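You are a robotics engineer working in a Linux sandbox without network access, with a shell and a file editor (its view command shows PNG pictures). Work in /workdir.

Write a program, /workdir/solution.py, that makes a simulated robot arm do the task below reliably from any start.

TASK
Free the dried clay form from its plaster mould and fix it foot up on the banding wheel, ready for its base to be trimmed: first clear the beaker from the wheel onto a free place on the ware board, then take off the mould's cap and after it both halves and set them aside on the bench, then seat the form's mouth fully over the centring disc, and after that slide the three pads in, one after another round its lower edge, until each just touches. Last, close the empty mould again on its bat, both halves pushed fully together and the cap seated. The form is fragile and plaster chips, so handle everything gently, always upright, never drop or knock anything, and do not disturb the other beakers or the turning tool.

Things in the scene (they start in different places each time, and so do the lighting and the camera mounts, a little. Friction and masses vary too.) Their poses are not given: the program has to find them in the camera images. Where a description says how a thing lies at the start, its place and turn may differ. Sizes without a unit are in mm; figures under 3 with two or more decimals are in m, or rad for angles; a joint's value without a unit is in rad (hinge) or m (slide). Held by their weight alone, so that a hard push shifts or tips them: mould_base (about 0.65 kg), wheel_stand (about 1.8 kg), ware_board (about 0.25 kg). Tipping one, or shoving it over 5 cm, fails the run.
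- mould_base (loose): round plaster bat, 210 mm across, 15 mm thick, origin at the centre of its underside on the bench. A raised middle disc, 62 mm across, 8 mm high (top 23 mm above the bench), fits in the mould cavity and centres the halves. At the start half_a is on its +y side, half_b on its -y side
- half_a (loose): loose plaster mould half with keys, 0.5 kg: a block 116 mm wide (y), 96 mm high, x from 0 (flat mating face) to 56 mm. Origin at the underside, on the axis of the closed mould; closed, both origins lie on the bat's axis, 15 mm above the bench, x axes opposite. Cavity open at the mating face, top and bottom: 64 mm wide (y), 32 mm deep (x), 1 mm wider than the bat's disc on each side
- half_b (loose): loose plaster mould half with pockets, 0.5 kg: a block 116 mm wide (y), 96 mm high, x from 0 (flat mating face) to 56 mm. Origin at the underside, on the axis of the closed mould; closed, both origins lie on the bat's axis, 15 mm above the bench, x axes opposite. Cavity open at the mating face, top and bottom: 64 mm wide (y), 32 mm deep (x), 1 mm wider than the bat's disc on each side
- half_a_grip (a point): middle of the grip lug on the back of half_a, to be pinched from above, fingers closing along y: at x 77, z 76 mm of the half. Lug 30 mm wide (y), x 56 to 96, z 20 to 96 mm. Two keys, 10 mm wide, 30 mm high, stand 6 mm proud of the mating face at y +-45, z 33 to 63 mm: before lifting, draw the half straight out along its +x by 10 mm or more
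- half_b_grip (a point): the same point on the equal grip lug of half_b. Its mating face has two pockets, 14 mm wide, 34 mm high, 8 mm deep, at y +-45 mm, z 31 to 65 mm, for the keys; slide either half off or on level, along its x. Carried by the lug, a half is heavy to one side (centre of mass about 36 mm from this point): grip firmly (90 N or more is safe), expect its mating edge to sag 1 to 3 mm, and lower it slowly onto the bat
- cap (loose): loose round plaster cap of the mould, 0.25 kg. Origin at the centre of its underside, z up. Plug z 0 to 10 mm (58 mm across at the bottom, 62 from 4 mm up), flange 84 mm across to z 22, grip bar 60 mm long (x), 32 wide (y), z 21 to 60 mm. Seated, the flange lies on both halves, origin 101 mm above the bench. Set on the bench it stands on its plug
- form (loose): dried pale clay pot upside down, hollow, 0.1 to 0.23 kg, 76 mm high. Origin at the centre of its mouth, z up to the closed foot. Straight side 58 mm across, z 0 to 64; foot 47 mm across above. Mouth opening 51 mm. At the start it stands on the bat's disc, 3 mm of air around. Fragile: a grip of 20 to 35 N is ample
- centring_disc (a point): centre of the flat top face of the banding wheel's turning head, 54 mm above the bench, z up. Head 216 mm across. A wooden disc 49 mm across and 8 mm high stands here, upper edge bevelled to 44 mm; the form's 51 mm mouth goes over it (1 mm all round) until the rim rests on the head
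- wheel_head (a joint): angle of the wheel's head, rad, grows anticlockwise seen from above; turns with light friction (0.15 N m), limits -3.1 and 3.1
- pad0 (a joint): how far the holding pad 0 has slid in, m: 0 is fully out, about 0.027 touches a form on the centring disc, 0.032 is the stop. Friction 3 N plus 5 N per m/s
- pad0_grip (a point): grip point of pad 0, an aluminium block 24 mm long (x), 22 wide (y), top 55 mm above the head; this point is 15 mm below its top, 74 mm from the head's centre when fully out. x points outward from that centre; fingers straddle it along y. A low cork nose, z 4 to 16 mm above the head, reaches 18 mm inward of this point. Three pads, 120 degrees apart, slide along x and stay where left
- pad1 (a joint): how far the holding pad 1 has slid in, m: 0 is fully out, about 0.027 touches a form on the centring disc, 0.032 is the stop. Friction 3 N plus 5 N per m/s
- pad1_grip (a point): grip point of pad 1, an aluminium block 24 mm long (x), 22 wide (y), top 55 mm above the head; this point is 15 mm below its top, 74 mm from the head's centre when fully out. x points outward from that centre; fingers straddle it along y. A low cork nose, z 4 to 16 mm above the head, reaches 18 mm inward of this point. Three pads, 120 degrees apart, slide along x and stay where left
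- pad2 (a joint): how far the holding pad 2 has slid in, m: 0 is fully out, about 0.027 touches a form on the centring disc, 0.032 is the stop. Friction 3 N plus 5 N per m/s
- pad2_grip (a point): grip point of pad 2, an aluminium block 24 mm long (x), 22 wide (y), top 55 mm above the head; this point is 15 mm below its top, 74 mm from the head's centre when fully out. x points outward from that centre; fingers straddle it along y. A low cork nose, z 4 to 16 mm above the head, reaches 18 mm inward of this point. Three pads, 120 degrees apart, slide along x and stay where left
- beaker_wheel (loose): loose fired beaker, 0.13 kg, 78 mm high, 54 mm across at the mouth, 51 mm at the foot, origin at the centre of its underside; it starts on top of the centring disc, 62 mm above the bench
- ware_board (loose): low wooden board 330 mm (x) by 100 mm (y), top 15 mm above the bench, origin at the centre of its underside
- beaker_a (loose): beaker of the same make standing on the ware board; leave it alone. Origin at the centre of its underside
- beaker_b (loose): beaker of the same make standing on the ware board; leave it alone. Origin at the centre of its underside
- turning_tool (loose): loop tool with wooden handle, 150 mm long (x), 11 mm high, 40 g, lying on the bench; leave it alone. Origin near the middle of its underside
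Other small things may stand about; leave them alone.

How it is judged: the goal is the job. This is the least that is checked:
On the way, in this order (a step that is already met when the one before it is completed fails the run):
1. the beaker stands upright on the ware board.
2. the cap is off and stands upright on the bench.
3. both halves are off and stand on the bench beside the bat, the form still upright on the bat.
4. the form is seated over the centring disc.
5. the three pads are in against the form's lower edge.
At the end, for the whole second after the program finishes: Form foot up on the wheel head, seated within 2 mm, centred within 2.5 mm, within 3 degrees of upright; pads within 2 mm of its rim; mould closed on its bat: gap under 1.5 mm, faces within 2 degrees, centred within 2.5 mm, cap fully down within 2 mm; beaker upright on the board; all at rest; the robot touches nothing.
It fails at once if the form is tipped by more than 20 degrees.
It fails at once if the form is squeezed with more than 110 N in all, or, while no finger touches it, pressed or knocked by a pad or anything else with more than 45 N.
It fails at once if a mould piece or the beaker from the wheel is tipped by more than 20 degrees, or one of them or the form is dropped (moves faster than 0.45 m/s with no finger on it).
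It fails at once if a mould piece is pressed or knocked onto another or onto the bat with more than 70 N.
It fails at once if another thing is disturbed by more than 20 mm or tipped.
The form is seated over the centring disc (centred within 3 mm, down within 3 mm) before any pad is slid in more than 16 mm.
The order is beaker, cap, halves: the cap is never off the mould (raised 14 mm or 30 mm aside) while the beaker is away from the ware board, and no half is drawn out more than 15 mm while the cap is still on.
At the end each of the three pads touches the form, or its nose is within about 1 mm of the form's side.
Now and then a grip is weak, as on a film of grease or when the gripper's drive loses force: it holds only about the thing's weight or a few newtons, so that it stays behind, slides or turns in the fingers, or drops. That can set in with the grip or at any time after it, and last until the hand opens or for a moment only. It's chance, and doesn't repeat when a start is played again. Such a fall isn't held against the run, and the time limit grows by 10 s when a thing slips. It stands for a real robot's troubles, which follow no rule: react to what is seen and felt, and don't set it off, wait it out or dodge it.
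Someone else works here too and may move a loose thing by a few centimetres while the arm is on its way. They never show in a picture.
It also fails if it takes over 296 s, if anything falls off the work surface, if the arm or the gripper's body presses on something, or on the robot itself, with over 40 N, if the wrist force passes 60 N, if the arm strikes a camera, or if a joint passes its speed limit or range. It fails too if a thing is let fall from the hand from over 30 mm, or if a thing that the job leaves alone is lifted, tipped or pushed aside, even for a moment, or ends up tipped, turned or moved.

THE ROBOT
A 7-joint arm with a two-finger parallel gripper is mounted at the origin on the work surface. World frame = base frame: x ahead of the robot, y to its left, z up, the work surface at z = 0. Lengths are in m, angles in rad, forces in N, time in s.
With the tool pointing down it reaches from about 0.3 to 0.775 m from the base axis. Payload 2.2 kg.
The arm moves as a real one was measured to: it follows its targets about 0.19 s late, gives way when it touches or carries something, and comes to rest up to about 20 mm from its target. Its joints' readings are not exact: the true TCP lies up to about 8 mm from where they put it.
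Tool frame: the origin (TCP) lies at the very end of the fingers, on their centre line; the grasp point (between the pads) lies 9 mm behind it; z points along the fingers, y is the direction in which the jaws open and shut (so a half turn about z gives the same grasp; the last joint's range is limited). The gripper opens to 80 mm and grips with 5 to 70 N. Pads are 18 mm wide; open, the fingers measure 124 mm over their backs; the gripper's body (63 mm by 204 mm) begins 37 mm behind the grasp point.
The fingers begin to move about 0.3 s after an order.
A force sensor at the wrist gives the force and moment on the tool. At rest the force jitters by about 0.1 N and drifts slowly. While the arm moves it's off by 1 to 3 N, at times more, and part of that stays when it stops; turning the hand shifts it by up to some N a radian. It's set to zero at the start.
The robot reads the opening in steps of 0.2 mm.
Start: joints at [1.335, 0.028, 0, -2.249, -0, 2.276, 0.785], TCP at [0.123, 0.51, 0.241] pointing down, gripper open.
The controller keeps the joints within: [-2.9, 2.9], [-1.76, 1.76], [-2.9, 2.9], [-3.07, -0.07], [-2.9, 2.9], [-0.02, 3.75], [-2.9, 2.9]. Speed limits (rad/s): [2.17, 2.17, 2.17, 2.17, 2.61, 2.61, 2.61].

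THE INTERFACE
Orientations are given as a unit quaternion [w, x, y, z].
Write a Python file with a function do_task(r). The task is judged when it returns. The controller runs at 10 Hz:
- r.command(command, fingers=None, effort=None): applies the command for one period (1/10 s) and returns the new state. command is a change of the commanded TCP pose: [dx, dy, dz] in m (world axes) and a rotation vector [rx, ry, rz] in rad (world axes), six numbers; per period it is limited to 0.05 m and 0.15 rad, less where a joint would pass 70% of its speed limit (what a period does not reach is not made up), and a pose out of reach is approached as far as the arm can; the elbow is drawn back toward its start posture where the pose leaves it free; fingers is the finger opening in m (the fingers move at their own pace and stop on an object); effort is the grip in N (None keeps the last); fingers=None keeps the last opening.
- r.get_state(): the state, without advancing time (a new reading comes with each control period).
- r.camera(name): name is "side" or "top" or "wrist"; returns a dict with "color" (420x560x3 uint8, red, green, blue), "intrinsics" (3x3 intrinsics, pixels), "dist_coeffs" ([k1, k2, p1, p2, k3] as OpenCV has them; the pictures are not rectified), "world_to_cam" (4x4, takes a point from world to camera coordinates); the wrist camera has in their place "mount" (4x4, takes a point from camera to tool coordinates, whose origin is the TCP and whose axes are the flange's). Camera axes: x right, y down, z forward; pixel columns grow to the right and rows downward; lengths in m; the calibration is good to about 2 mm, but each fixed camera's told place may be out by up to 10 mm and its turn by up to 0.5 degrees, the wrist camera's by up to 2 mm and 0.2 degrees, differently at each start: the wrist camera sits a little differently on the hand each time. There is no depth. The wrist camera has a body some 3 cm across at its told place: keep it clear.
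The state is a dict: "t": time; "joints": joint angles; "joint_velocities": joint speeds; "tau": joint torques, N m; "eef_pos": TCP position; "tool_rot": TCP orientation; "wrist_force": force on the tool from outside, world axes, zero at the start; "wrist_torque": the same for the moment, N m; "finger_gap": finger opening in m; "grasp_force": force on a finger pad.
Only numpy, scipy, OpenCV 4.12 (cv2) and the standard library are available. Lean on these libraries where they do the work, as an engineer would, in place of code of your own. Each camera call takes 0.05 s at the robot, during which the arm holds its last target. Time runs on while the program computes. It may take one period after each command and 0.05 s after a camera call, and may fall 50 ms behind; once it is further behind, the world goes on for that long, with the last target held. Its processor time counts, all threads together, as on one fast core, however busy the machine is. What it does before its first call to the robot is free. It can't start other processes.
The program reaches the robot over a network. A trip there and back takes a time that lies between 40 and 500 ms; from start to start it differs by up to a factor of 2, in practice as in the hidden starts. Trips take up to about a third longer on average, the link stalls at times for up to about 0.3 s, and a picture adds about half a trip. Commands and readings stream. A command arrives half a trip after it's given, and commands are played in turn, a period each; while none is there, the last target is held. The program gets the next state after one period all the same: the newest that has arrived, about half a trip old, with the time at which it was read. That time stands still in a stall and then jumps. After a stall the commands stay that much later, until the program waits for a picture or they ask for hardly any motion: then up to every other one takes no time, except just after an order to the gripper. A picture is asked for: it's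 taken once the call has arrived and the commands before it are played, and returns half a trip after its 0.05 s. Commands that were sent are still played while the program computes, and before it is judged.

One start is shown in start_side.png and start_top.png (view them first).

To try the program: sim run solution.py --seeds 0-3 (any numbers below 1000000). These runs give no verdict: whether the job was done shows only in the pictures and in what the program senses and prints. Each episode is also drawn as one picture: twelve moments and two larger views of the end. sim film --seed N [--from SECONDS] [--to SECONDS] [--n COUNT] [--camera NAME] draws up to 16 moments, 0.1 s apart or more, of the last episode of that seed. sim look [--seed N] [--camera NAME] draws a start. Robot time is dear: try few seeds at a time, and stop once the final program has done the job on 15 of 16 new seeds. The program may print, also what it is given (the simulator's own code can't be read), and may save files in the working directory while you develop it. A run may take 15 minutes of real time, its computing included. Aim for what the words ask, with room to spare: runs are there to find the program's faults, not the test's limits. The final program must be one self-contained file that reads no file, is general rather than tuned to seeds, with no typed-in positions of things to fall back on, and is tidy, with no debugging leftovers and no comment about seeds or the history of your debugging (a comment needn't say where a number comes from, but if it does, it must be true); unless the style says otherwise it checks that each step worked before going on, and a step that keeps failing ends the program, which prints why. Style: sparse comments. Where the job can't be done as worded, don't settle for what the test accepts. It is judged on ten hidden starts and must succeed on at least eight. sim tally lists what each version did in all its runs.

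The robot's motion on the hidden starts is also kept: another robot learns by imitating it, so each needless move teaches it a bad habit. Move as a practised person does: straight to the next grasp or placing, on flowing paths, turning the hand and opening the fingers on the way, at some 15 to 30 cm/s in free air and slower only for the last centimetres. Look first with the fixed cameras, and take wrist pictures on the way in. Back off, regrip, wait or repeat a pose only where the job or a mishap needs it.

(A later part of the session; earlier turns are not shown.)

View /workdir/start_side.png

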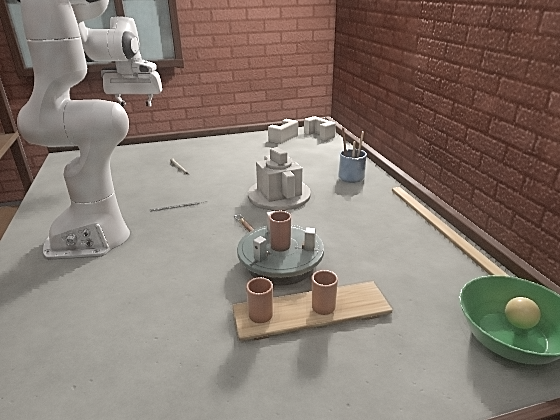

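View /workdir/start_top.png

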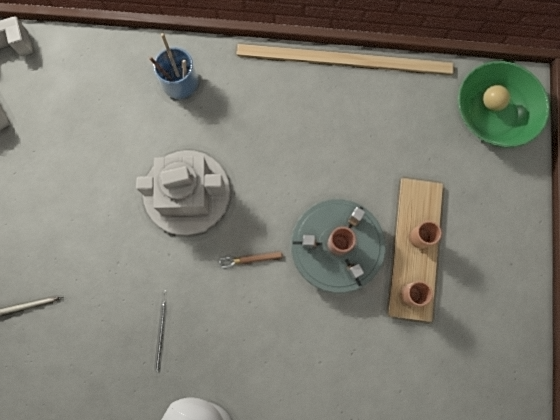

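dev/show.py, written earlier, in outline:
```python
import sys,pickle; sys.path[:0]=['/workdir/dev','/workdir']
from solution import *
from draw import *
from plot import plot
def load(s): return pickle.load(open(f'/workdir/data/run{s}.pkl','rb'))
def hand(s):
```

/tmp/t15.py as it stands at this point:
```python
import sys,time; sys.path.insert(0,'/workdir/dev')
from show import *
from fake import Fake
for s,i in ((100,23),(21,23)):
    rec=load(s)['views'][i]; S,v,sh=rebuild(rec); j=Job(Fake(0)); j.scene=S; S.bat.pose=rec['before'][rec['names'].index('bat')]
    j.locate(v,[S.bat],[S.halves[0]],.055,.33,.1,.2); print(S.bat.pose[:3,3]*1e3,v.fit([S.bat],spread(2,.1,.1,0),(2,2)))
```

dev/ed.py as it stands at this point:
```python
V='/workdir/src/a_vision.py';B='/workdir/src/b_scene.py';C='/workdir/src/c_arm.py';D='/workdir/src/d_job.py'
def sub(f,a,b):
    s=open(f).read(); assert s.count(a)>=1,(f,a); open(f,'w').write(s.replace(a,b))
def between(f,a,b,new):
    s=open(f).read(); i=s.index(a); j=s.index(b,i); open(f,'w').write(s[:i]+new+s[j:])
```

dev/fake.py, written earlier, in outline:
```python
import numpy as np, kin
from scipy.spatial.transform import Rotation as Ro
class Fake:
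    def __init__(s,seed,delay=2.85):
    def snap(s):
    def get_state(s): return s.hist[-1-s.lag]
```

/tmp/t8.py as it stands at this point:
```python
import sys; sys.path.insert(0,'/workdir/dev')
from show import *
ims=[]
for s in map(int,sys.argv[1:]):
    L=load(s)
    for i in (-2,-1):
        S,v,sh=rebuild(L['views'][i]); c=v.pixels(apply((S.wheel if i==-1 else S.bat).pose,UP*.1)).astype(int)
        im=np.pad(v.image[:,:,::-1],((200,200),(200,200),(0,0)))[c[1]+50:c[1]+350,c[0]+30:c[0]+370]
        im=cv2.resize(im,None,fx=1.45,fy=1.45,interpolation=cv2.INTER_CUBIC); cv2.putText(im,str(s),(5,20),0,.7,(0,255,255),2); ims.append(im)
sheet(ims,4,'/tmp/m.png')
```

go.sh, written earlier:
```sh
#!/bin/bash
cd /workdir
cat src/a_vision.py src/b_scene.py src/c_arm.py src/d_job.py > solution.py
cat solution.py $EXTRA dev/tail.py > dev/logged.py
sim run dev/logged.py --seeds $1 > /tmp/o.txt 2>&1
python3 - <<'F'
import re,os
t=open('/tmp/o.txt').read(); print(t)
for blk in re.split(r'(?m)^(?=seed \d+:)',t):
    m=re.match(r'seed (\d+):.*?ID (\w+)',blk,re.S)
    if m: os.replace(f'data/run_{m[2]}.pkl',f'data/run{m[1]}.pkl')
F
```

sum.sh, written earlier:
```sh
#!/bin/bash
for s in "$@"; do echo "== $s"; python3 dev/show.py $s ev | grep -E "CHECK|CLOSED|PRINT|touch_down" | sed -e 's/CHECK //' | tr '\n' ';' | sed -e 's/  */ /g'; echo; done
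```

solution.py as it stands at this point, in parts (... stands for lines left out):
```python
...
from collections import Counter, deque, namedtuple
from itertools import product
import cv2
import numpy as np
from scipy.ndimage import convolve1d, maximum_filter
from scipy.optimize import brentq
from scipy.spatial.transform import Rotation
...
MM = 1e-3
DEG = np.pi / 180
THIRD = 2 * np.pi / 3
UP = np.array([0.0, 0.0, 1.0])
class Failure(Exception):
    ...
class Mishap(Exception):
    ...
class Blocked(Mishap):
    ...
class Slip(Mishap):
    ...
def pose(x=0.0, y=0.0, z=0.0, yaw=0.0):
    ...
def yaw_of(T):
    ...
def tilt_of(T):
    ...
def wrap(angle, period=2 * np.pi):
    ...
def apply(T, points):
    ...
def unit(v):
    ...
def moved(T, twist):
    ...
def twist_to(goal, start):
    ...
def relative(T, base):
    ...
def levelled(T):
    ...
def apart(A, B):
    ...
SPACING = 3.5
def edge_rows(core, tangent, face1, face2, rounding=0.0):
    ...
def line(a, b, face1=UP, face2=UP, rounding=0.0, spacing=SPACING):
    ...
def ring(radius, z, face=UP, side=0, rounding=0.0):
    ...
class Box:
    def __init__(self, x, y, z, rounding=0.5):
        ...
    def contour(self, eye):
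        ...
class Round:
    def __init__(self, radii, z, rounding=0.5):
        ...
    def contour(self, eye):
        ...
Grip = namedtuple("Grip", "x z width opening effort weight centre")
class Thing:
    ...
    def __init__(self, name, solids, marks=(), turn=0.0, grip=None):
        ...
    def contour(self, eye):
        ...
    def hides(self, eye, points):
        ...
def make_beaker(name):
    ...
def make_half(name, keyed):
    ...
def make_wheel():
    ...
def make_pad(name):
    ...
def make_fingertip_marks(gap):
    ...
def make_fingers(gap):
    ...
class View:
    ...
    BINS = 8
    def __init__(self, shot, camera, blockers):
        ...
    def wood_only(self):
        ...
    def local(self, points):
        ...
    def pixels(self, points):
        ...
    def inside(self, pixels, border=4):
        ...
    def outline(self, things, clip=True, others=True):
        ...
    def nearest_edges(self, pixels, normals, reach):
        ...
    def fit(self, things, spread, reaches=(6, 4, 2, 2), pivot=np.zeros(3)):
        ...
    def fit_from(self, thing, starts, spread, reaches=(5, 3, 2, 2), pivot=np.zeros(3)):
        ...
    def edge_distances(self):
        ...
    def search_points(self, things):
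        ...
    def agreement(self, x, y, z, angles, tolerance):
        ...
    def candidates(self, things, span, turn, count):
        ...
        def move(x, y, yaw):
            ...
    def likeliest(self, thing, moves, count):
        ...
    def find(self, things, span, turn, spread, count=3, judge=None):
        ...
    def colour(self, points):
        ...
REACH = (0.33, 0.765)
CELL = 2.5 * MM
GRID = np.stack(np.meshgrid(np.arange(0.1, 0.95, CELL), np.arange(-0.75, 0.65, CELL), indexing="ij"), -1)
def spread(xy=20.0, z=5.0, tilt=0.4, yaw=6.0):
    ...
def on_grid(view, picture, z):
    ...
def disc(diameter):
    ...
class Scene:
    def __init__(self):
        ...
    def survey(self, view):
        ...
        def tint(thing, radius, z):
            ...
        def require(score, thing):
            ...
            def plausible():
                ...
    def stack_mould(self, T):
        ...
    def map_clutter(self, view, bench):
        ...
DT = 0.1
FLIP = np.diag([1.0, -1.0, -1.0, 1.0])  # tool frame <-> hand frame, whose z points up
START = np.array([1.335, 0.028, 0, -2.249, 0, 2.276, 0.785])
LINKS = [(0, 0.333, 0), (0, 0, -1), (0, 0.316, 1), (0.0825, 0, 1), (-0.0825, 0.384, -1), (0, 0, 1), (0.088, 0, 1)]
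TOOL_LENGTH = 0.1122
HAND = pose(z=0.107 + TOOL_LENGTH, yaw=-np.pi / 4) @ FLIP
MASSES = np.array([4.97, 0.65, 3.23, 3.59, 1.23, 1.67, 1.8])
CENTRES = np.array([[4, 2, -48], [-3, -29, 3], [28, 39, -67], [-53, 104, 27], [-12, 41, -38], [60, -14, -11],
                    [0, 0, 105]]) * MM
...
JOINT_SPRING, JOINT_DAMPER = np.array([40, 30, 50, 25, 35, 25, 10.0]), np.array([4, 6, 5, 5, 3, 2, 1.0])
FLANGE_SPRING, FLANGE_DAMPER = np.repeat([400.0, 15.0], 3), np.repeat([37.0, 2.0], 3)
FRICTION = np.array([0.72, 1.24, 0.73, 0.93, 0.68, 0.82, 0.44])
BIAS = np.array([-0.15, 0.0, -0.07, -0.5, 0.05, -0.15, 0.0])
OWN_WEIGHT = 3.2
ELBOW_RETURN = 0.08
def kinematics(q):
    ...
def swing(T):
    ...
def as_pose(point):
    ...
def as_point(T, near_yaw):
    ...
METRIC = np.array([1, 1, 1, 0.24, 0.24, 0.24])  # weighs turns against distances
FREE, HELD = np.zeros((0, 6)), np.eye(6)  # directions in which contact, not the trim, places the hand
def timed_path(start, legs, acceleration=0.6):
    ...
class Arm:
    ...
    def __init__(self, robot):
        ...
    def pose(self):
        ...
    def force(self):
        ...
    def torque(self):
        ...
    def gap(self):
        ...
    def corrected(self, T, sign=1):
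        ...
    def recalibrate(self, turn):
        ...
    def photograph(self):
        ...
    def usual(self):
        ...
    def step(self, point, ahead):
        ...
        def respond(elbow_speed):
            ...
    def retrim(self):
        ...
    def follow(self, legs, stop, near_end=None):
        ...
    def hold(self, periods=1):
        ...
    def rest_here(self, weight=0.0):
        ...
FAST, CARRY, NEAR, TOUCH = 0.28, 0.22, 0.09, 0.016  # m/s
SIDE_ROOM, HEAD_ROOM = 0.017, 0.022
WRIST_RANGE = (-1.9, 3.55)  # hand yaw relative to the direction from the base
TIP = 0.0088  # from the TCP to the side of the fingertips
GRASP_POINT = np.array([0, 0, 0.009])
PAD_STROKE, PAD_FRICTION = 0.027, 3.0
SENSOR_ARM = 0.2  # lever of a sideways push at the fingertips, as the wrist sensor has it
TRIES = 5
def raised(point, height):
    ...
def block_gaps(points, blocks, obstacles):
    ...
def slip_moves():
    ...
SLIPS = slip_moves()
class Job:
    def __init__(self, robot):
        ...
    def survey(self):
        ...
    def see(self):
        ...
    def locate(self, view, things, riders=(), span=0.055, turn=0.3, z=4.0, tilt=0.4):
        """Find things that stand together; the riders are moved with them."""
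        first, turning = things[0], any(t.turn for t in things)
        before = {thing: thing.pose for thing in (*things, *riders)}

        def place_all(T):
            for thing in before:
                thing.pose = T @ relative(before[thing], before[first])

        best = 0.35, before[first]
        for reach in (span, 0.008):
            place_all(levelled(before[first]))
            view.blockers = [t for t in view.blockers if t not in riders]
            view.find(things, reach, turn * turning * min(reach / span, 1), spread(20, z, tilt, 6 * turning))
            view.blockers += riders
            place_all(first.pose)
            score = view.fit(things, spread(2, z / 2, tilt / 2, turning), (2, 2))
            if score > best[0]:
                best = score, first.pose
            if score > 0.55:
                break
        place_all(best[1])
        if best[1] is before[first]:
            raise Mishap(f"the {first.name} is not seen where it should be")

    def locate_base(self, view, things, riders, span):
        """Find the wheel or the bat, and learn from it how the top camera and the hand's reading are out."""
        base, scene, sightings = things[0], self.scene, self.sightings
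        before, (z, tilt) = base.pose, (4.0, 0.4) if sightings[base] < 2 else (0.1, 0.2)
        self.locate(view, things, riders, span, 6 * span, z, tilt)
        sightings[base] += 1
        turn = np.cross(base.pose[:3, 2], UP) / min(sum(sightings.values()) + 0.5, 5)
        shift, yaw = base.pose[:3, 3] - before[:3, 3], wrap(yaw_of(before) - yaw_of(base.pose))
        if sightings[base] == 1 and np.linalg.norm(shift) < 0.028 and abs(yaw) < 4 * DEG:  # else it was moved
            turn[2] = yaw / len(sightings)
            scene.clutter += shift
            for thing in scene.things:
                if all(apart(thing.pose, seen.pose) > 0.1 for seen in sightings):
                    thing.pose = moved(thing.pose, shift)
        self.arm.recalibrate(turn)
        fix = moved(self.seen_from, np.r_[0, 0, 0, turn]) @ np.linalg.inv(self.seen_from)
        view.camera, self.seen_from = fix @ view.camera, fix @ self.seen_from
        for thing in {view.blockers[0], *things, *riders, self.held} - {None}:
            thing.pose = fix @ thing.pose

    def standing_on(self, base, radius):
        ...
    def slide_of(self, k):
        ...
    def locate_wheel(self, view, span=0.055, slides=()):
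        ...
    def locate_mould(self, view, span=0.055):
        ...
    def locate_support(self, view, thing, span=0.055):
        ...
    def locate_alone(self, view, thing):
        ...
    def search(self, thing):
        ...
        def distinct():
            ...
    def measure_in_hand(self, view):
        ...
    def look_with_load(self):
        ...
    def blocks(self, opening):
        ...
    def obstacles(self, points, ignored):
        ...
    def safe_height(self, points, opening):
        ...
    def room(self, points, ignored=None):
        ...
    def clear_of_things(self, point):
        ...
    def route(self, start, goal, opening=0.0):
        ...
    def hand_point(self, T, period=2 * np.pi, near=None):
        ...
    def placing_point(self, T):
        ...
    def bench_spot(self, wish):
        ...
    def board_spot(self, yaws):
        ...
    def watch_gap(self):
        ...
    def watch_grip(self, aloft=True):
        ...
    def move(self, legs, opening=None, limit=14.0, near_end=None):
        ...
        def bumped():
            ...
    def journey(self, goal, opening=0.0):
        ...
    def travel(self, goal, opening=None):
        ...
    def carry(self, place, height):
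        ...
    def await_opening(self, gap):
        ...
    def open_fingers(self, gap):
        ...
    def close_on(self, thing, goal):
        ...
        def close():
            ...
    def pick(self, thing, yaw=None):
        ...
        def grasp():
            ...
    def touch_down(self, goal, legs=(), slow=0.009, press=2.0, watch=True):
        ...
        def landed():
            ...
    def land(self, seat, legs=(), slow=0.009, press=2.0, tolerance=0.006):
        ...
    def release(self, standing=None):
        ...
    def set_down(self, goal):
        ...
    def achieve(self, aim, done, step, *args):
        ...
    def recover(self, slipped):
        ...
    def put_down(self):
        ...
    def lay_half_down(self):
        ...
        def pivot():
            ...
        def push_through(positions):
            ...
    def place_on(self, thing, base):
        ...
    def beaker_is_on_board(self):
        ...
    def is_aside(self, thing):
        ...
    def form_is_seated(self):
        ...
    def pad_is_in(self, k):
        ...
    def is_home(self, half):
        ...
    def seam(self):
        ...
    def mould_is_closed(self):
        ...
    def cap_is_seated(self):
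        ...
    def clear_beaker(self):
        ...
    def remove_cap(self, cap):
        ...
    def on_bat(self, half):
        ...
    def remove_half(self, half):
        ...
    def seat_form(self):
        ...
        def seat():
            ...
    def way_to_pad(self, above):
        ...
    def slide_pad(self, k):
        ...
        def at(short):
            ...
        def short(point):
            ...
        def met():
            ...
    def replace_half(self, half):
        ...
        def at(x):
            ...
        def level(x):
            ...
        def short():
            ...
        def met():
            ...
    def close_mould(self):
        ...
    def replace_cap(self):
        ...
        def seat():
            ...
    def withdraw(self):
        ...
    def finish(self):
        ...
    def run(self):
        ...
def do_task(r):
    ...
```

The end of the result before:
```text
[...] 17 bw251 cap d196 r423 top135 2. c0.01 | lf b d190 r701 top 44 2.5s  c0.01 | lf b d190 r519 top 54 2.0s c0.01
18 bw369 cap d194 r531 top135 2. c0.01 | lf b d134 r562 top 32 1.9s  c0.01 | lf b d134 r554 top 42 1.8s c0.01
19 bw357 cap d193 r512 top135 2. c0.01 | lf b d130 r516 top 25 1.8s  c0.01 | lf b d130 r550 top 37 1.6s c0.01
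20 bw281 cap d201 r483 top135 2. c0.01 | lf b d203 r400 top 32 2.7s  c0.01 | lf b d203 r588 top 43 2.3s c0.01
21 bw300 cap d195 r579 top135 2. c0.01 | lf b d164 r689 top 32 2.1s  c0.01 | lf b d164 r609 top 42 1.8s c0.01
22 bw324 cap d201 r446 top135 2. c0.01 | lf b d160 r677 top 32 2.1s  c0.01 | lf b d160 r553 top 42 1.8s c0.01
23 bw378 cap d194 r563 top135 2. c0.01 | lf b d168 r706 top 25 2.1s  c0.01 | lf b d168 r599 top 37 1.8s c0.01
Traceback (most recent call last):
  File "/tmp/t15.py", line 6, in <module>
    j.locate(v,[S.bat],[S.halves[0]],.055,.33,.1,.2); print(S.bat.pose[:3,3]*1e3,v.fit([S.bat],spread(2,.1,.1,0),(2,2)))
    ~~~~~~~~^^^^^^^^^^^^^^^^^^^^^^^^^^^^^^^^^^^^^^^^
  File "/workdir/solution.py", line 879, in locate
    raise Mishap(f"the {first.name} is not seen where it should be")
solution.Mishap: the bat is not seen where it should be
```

```bash
cd /workdir && cat > /tmp/t15.py <<'E'
import sys,time; sys.path.insert(0,'/workdir/dev')
from show import *
rec=load(100)['views'][23]; S,v,sh=rebuild(rec); P=rec['before'][rec['names'].index('bat')]; v.blockers.remove(S.halves[0]); print(P[:3,3]*1e3)
for span in (.055,.008):
    S.bat.pose=P
    for c in [np.eye(4)]+v.candidates([S.bat],span,0,4):
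        S.bat.pose=c@P; a=S.bat.pose[:2,3]*1e3; s=v.fit([S.bat],spread(20,.1,.2,0)); print(span,a,S.bat.pose[:2,3]*1e3,round(s,2))
for R in ((6,4,2,2),(4,2,2),(3,2,2)):
    S.bat.pose=pose(.5145,.083,P[2,3]); print(R,v.fit([S.bat],spread(20,.1,.2,0),R),S.bat.pose[:2,3]*1e3,len(v.outline([S.bat])[0]))
im=draw(v,[S.bat],3); e=cv2.resize(v.edges,None,fx=3,fy=3,interpolation=0); im2=im.copy(); im2[e>0]=255; cv2.imwrite('/tmp/m.png',np.vstack([im[:400],im2[:400]]))
E
python3 /tmp/t15.py
```

View /tmp/m.png

```text
[518.93  81.84   2.91]
0.055 [518.93  81.84] [517.52  81.35] 0.27
0.055 [515.5   74.96] [515.27  74.95] 0.3
0.055 [512.06  54.34] [510.18  54.31] 0.22
0.055 [477.68  26.84] [478.97  24.07] 0.18
0.055 [573.93  44.03] [575.11  48.2 ] 0.14
0.008 [518.93  81.84] [517.52  81.35] 0.27
0.008 [516.27  79.17] [515.5  78.1] 0.32
(6, 4, 2, 2) 0.650460740756758 [514.62  83.59] 37
(4, 2, 2) 0.6497935279088829 [514.62  83.59] 37
(3, 2, 2) 0.6508718649556583 [514.62  83.59] 37
```

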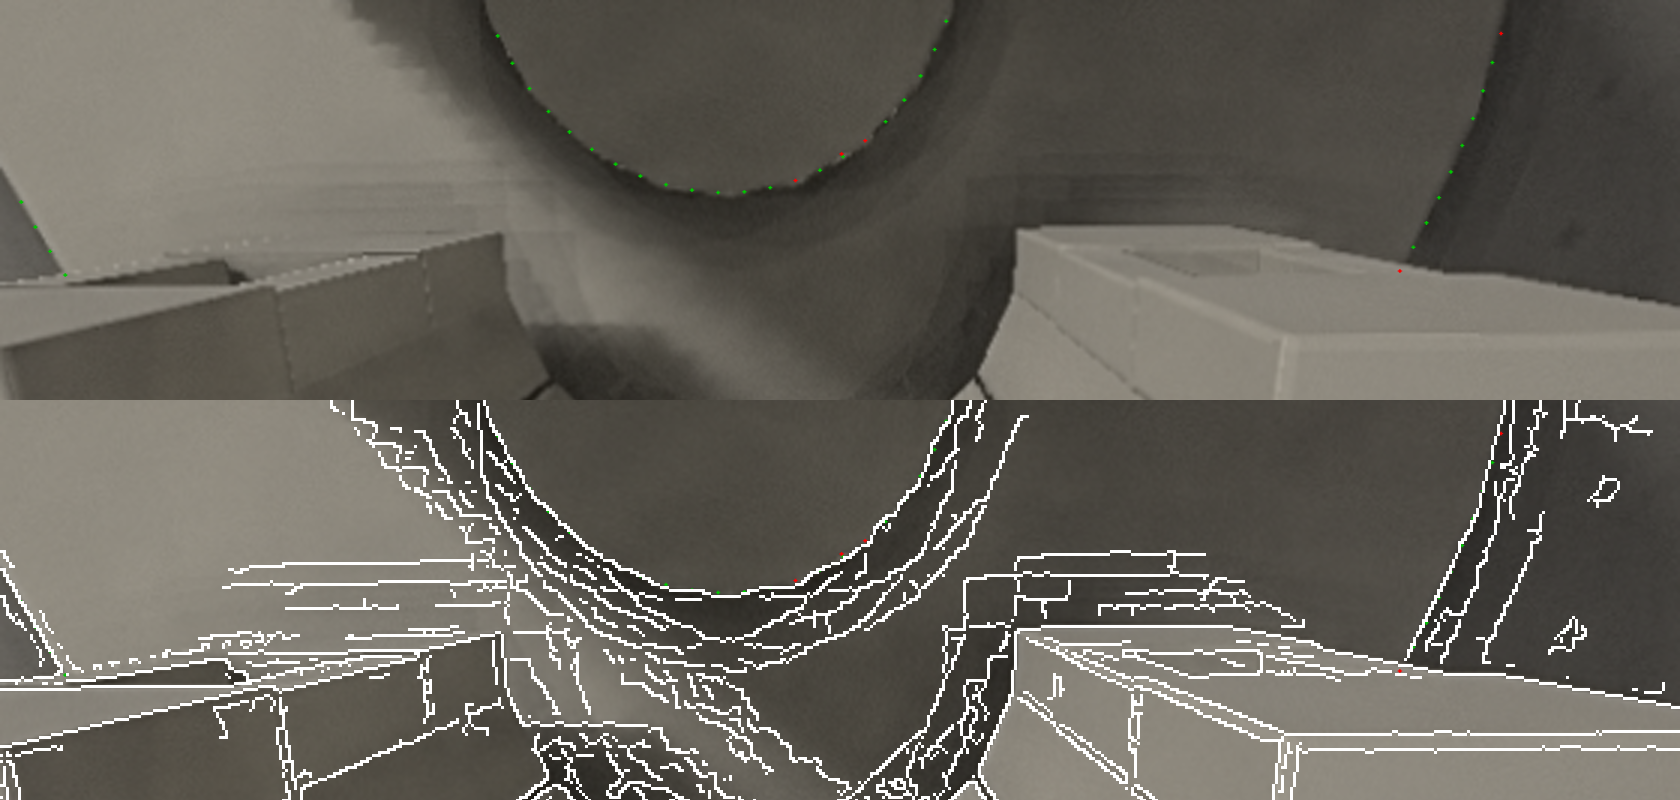

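```bash
cd /workdir && python3 - <<'E'
import sys; sys.path.insert(0,'dev')
from ed import *
between(D,"        best = 0.35, before[first]","    def locate_base(",'''        def settle(start, reaches):
            place_all(start)
            return view.fit(things, errors, reaches), first.pose

        expected, errors = levelled(first.pose), spread(20, z, tilt, 6 * turning)
        place_all(expected)
        view.blockers = [t for t in view.blockers if t not in riders]
        view.find(things, span, turn * turning, errors)
        view.blockers += riders
        trials = [settle(first.pose, (2, 2))]
        if trials[0][0] < 0.5:  # shadows can mislead the wide search
            trials += [settle(expected @ pose(x * MM, y * MM), (6, 4, 2, 2)) for x, y in product((-4, 0, 4), repeat=2)]
        score, best = max(trials, key=lambda trial: trial[0])
        place_all(best if score > 0.35 else before[first])
        if score <= 0.35:
            raise Mishap(f"the {first.name} is not seen where it should be")

''')
E
cat src/a_vision.py src/b_scene.py src/c_arm.py src/d_job.py > solution.py; awk 'length>120 {print FILENAME": "FNR": "length}' src/*.py; python3 -m pyflakes solution.py
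cat > /tmp/t15.py <<'E'
import sys,time; sys.path.insert(0,'/workdir/dev')
from show import *
from fake import Fake
for s in (100,101,10,20,21,5,6,11,14,17):
  for rec in load(s)['views']:
    if rec['held']!='half b' or not any('bat' in f[0] for f in rec['fits']): continue
    S,v,sh=rebuild(rec); j=Job(Fake(0)); j.scene=S; S.bat.pose=P=rec['before'][rec['names'].index('bat')]
    j.locate(v,[S.bat],[S.halves[0]],.055,.33,.1,.2); print(s,(S.bat.pose-P)[:3,3]*1e3,round(v.fit([S.bat],spread(2,.1,.1,0),(2,2)),2),end=' | ')
  print()
E
python3 /tmp/t15.py; dev/go.sh 102-105 | grep -v drawn; dev/sum.sh 102 103 104 105; python3 /tmp/t8.py 102 103 104 105
```

View /tmp/m.png

```text
100 [-4.33  1.79 -0.01] 0.66 | 100 [-4.68  1.26 -0.01] 0.69 | 100 [ 0.55  0.45 -0.01] 0.75 | 
101 [-0.95 -0.33  0.02] 0.71 | 101 [0.4  0.19 0.01] 0.7 | 
10 [-1.45  0.38 -0.  ] 0.78 | 10 [ 0.04 -0.04  0.01] 0.72 | 
20 [-1.44 -0.34 -0.01] 0.72 | 20 [0.01 0.07 0.01] 0.72 | 
21 [-4.7   1.06 -0.01] 0.73 | 21 [-0.87  0.83 -0.01] 0.58 | 
5 [-0.39  0.3   0.02] 0.7 | 5 [ 0.13 -0.05  0.02] 0.68 | 
6 [-1.79  0.19  0.01] 0.76 | 6 [ 0.29 -0.38  0.01] 0.74 | 
11 [-2.27  0.78  0.02] 0.73 | 11 [0.23 0.08 0.01] 0.76 | 
14 [-2.79 -0.62  0.03] 0.7 | 14 [0.59 0.11 0.01] 0.76 | 
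17 [-0.7  -0.29  0.02] 0.71 | 17 [-0.17  0.2   0.  ] 0.74 | 
seed 102: ran (109.09 s, 4.22 s of it while the program computed)
  peaks (forces smoothed over 0.04 s; joint_speed as a share of its limit): {'wrist_N': 8.48, 'joint_speed': 0.4}
  printed:
    19.7 Mishap: the grip on the cap has gone weak.
    36.4 Mishap: the half a has turned in the fingers.
    104.8 Done. As seen: form 0.3 mm off centre, mould 1.1 mm off centre, seam 0.5 mm and 0.4 degrees.
    job time 104.8
    FINAL gap 0.5 lat 0.9 ang 0.4 off a 1.1 b 0.3 cap dz 0.6
    AUDIT form off 1.2 dz 0.4 tilt 0.1 pad gaps [1.3, -0.6, -0.2]
    ID fc3890
seed 103: ran (105.05 s, 3.93 s of it while the program computed)
  peaks (forces smoothed over 0.04 s; joint_speed as a share of its limit): {'wrist_N': 7.23, 'joint_speed': 0.4}
  printed:
    27.4 Mishap: the grip on the half a has gone weak.
    100.9 Done. As seen: form 0.5 mm off centre, mould 1.4 mm off centre, seam 0.0 mm and 0.2 degrees.
    job time 100.9
    FINAL gap -0.1 lat -0.0 ang -0.2 off a 1.3 b 1.4 cap dz -0.3
    AUDIT form off 1.2 dz 0.1 tilt 1.9 pad gaps [1.3, 1.1, 0.1]
    ID 905149
seed 104: ran (94.4 s, 3.6 s of it while the program computed)
  peaks (forces smoothed over 0.04 s; joint_speed as a share of its limit): {'wrist_N': 6.21, 'joint_speed': 0.43}
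  printed:
    90.4 Done. As seen: form 0.2 mm off centre, mould 1.1 mm off centre, seam 0.0 mm and 1.5 degrees.
    job time 90.4
    FINAL gap -0.1 lat 0.3 ang -1.5 off a 1.1 b 1.0 cap dz -0.9
    AUDIT form off 0.9 dz 0.4 tilt 0.4 pad gaps [0.5, -0.7, -0.1]
    ID a9c3a9
seed 105: ran (101.47 s, 3.92 s of it while the program computed)
  peaks (forces smoothed over 0.04 s; joint_speed as a share of its limit): {'wrist_N': 6.29, 'joint_speed': 0.38}
  printed:
    27.2 Mishap: the grip on the half a has gone weak.
    97.2 Done. As seen: form 0.2 mm off centre, mould 0.6 mm off centre, seam 0.0 mm and 0.1 degrees.
    job time 97.2
    FINAL gap -0.0 lat 0.4 ang -0.1 off a 0.6 b 0.5 cap dz -0.4
    AUDIT form off 0.9 dz 0.1 tilt 0.4 pad gaps [-0.3, -0.4, 1.5]
    ID ee9809
4 run

== 102
12.3 touch_down -> 1.4 mm;13.1 beaker_is_on_board beaker [-2.3 -1.6 16.5] tilt 0.4;19.7 PRINT Mishap: the grip on the cap has gone weak.;22.0 touch_down -> 5.6 mm;22.7 is_aside cap [-1.9 0.3 99.6] tilt 0.4;29.3 touch_down -> -2.9 mm;30.0 is_aside cap [133.3 143.3 -1.9] tilt 0.2;36.1 touch_down -> 4.9 mm;36.4 PRINT Mishap: the half a has turned in the fingers.;38.9 is_aside half a [144.6 2.2 1.6] tilt 0.1;38.9 is_aside half a [144.6 2.2 1.6] tilt 0.1;46.5 touch_down -> 2.2 mm;47.2 is_aside half b [ -85. -155.5 2. ] tilt 0.5;57.6 touch_down -> 1.5 mm;58.3 form_is_seated form [ 0.1 -0.2 55.3] tilt 0.2;61.8 pad 0 from 1.5: short -0.2 lat 0.1 z -1.4;65.6 pad 2 from -0.2: short 1.2 lat -0.3 z -0.2;69.7 pad 1 from 0.2: short -0.6 lat 0.6 z -1.0;78.5 touch_down -> 0.6 mm;89.6 touch_down -> 0.8 mm;93.2 CLOSED? gap -0.0 lat -0.0 ang 0.6 a [ 0.4 -0. 14.7] b [ 0.4 -0.1 15.6];93.2 CLOSED? gap -0.0 lat -0.0 ang 0.6 a [ 0.4 -0. 14.7] b [ 0.4 -0.1 15.6];102.3 touch_down -> -0.7 mm;103.0 cap_is_seated cap [ 1.4 0. 101.6] tilt 0.4;103.0 CLOSED? gap 0.2 lat 1.4 ang 0.7 a [ 0.5 -0.9 15. ] b [ 0.3 0.5 15. ];103.0 cap_is_seated cap [ 1.4 0. 101.6] tilt 0.4;104.8 CLOSED? gap 0.5 lat 0.9 ang 0.4 a [ 0.8 -0.8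 15. ] b [ 0.3 0.1 15.1];104.8 cap_is_seated cap [ 1.6 0.3 101.6] tilt 0.2;104.8 PRINT Done. As seen: form 0.3 mm off centre, mould 1.1 mm off centre, seam 0.5 mm and 0.4 degrees.;
== 103
12.2 touch_down -> 2.4 mm;12.9 beaker_is_on_board beaker [-23. -1.3 17.2] tilt 0.3;22.1 touch_down -> -2.5 mm;22.9 is_aside cap [132.1 142.4 -1.2] tilt 0.3;27.4 PRINT Mishap: the grip on the half a has gone weak.;28.5 is_aside half a [-0. -1.2 15. ] tilt 0.0;34.1 touch_down -> 1.3 mm;34.8 is_aside half a [136.9 -8.3 0.9] tilt 0.3;41.8 touch_down -> -0.2 mm;42.5 is_aside half b [-130.6 -43.2 0.3] tilt 0.5;53.5 touch_down -> 1.3 mm;54.2 form_is_seated form [ 0.4 0.3 55.2] tilt 0.4;57.8 pad 2 from -0.1: short -2.0 lat 1.0 z -1.0;61.7 pad 1 from -0.9: short 1.1 lat 0.6 z -1.2;65.5 pad 0 from 1.6: short 1.4 lat 0.3 z -0.4;74.7 touch_down -> 0.2 mm;86.0 touch_down -> 0.4 mm;89.4 CLOSED? gap -0.0 lat -0.2 ang -0.2 a [ 0.6 0.5 15. ] b [ 0.6 0.3 15.3];89.4 CLOSED? gap -0.0 lat -0.2 ang -0.2 a [ 0.6 0.5 15. ] b [ 0.6 0.3 15.3];98.2 touch_down -> -0.1 mm;99.0 cap_is_seated cap [ 0.8 -0.4 100.7] tilt 0.3;99.0 CLOSED? gap -0.3 lat 0.9 ang -0.0 a [ 0.8 -0.3 15.1] b [ 1.1 0.7 15. ];99.0 cap_is_seated cap [ 0.8 -0.4 100.7] tilt 0.3;100.9 CLOSED? gap -0.1 lat -0.0 ang -0.2 a [ 1.3 0. 15. ] b [ 1.4 -0. 15. ];100.9 cap_is_seated cap [ 1.3 -0.4 100.7] tilt 0.2;100.9 PRINT Done. As seen: form 0.5 mm off centre, mould 1.4 mm off centre, seam 0.0 mm and 0.2 degrees.;
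== 104
11.2 touch_down -> 4.0 mm;11.8 beaker_is_on_board beaker [125.4 -0.4 20. ] tilt 0.3;20.2 touch_down -> -3.1 mm;20.8 is_aside cap [131.9 144.4 -1.6] tilt 0.4;27.2 touch_down -> 0.3 mm;27.8 is_aside half a [137.4 7. 1.5] tilt 0.4;34.9 touch_down -> 1.1 mm;35.5 is_aside half b [ -83.5 -155.2 1.7] tilt 0.3;45.1 touch_down -> 1.3 mm;45.8 form_is_seated form [ 0.2 0. 55.3] tilt 0.2;49.1 pad 0 from 0.8: short 0.2 lat 0.4 z -0.2;52.8 pad 2 from 2.0: short 0.4 lat 0.1 z -0.8;56.8 pad 1 from 0.2: short -0.1 lat 0.9 z -1.0;65.6 touch_down -> 0.2 mm;76.2 touch_down -> 0.5 mm;79.5 CLOSED? gap -0.0 lat -0.4 ang 0.8 a [ 0.4 0.4 14.9] b [ 0.4 0. 15.4];79.5 CLOSED? gap -0.0 lat -0.4 ang 0.8 a [ 0.4 0.4 14.9] b [ 0.4 0. 15.4];88.1 touch_down -> -1.5 mm;88.7 cap_is_seated cap [ -0.9 -0.3 100.1] tilt 0.1;88.7 CLOSED? gap -0.7 lat 0.8 ang -0.8 a [ 0.7 -0.5 15.2] b [ 1.4 0.3 16.9];88.7 cap_is_seated cap [ -0.9 -0.3 100.1] tilt 0.1;90.4 CLOSED? gap -0.1 lat 0.3 ang -1.5 a [ 0.9 -0.6 15. ] b [ 1. -0.3 15.1];90.4 cap_is_seated cap [ -0.7 -0.3 100.1] tilt 0.2;90.4 PRINT Done. As seen: form 0.2 mm off centre, mould 1.1 mm off centre, seam 0.0 mm and 1.5 degrees.;
== 105
12.1 touch_down -> 2.0 mm;12.8 beaker_is_on_board beaker [-22.4 -1.6 17.8] tilt 0.2;21.9 touch_down -> -2.8 mm;22.6 is_aside cap [132.7 144.5 -0.8] tilt 0.0;27.2 PRINT Mishap: the grip on the half a has gone weak.;28.1 is_aside half a [ 1.1 -1.5 15. ] tilt 0.0;33.8 touch_down -> 0.4 mm;34.4 is_aside half a [138.4 -2.9 1.2] tilt 0.2;41.2 touch_down -> 0.8 mm;41.9 is_aside half b [-134.7 -59.1 0.8] tilt 0.2;52.0 touch_down -> 1.4 mm;52.6 form_is_seated form [ 0.1 -0.2 55.2] tilt 0.4;56.0 pad 2 from 0.5: short -1.1 lat 0.6 z -0.4;60.0 pad 1 from 2.4: short 0.1 lat 0.6 z -0.7;63.8 pad 0 from 0.4: short 1.3 lat -0.3 z -1.5;72.7 touch_down -> 0.3 mm;83.0 touch_down -> 0.2 mm;86.2 CLOSED? gap -0.0 lat -0.1 ang -0.1 a [ 0.7 0.1 15. ] b [ 0.7 0. 15.1];86.2 CLOSED? gap -0.0 lat -0.1 ang -0.1 a [ 0.7 0.1 15. ] b [ 0.7 0. 15.1];94.8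 touch_down -> -0.3 mm;95.4 cap_is_seated cap [ -0.7 -0.4 100.6] tilt 0.1;95.4 CLOSED? gap -0.0 lat 1.0 ang 0.2 a [ 1. -0.5 15. ] b [ 1. 0.5 15. ];95.4 cap_is_seated cap [ -0.7 -0.4 100.6] tilt 0.1;97.2 CLOSED? gap -0.0 lat 0.4 ang -0.1 a [ 0.5 -0.4 15. ] b [ 0.5 0. 15.1];97.2 cap_is_seated cap [ -1.3 -0.3 100.6] tilt 0.4;97.2 PRINT Done. As seen: form 0.2 mm off centre, mould 0.6 mm off centre, seam 0.0 mm and 0.1 degrees.;
```

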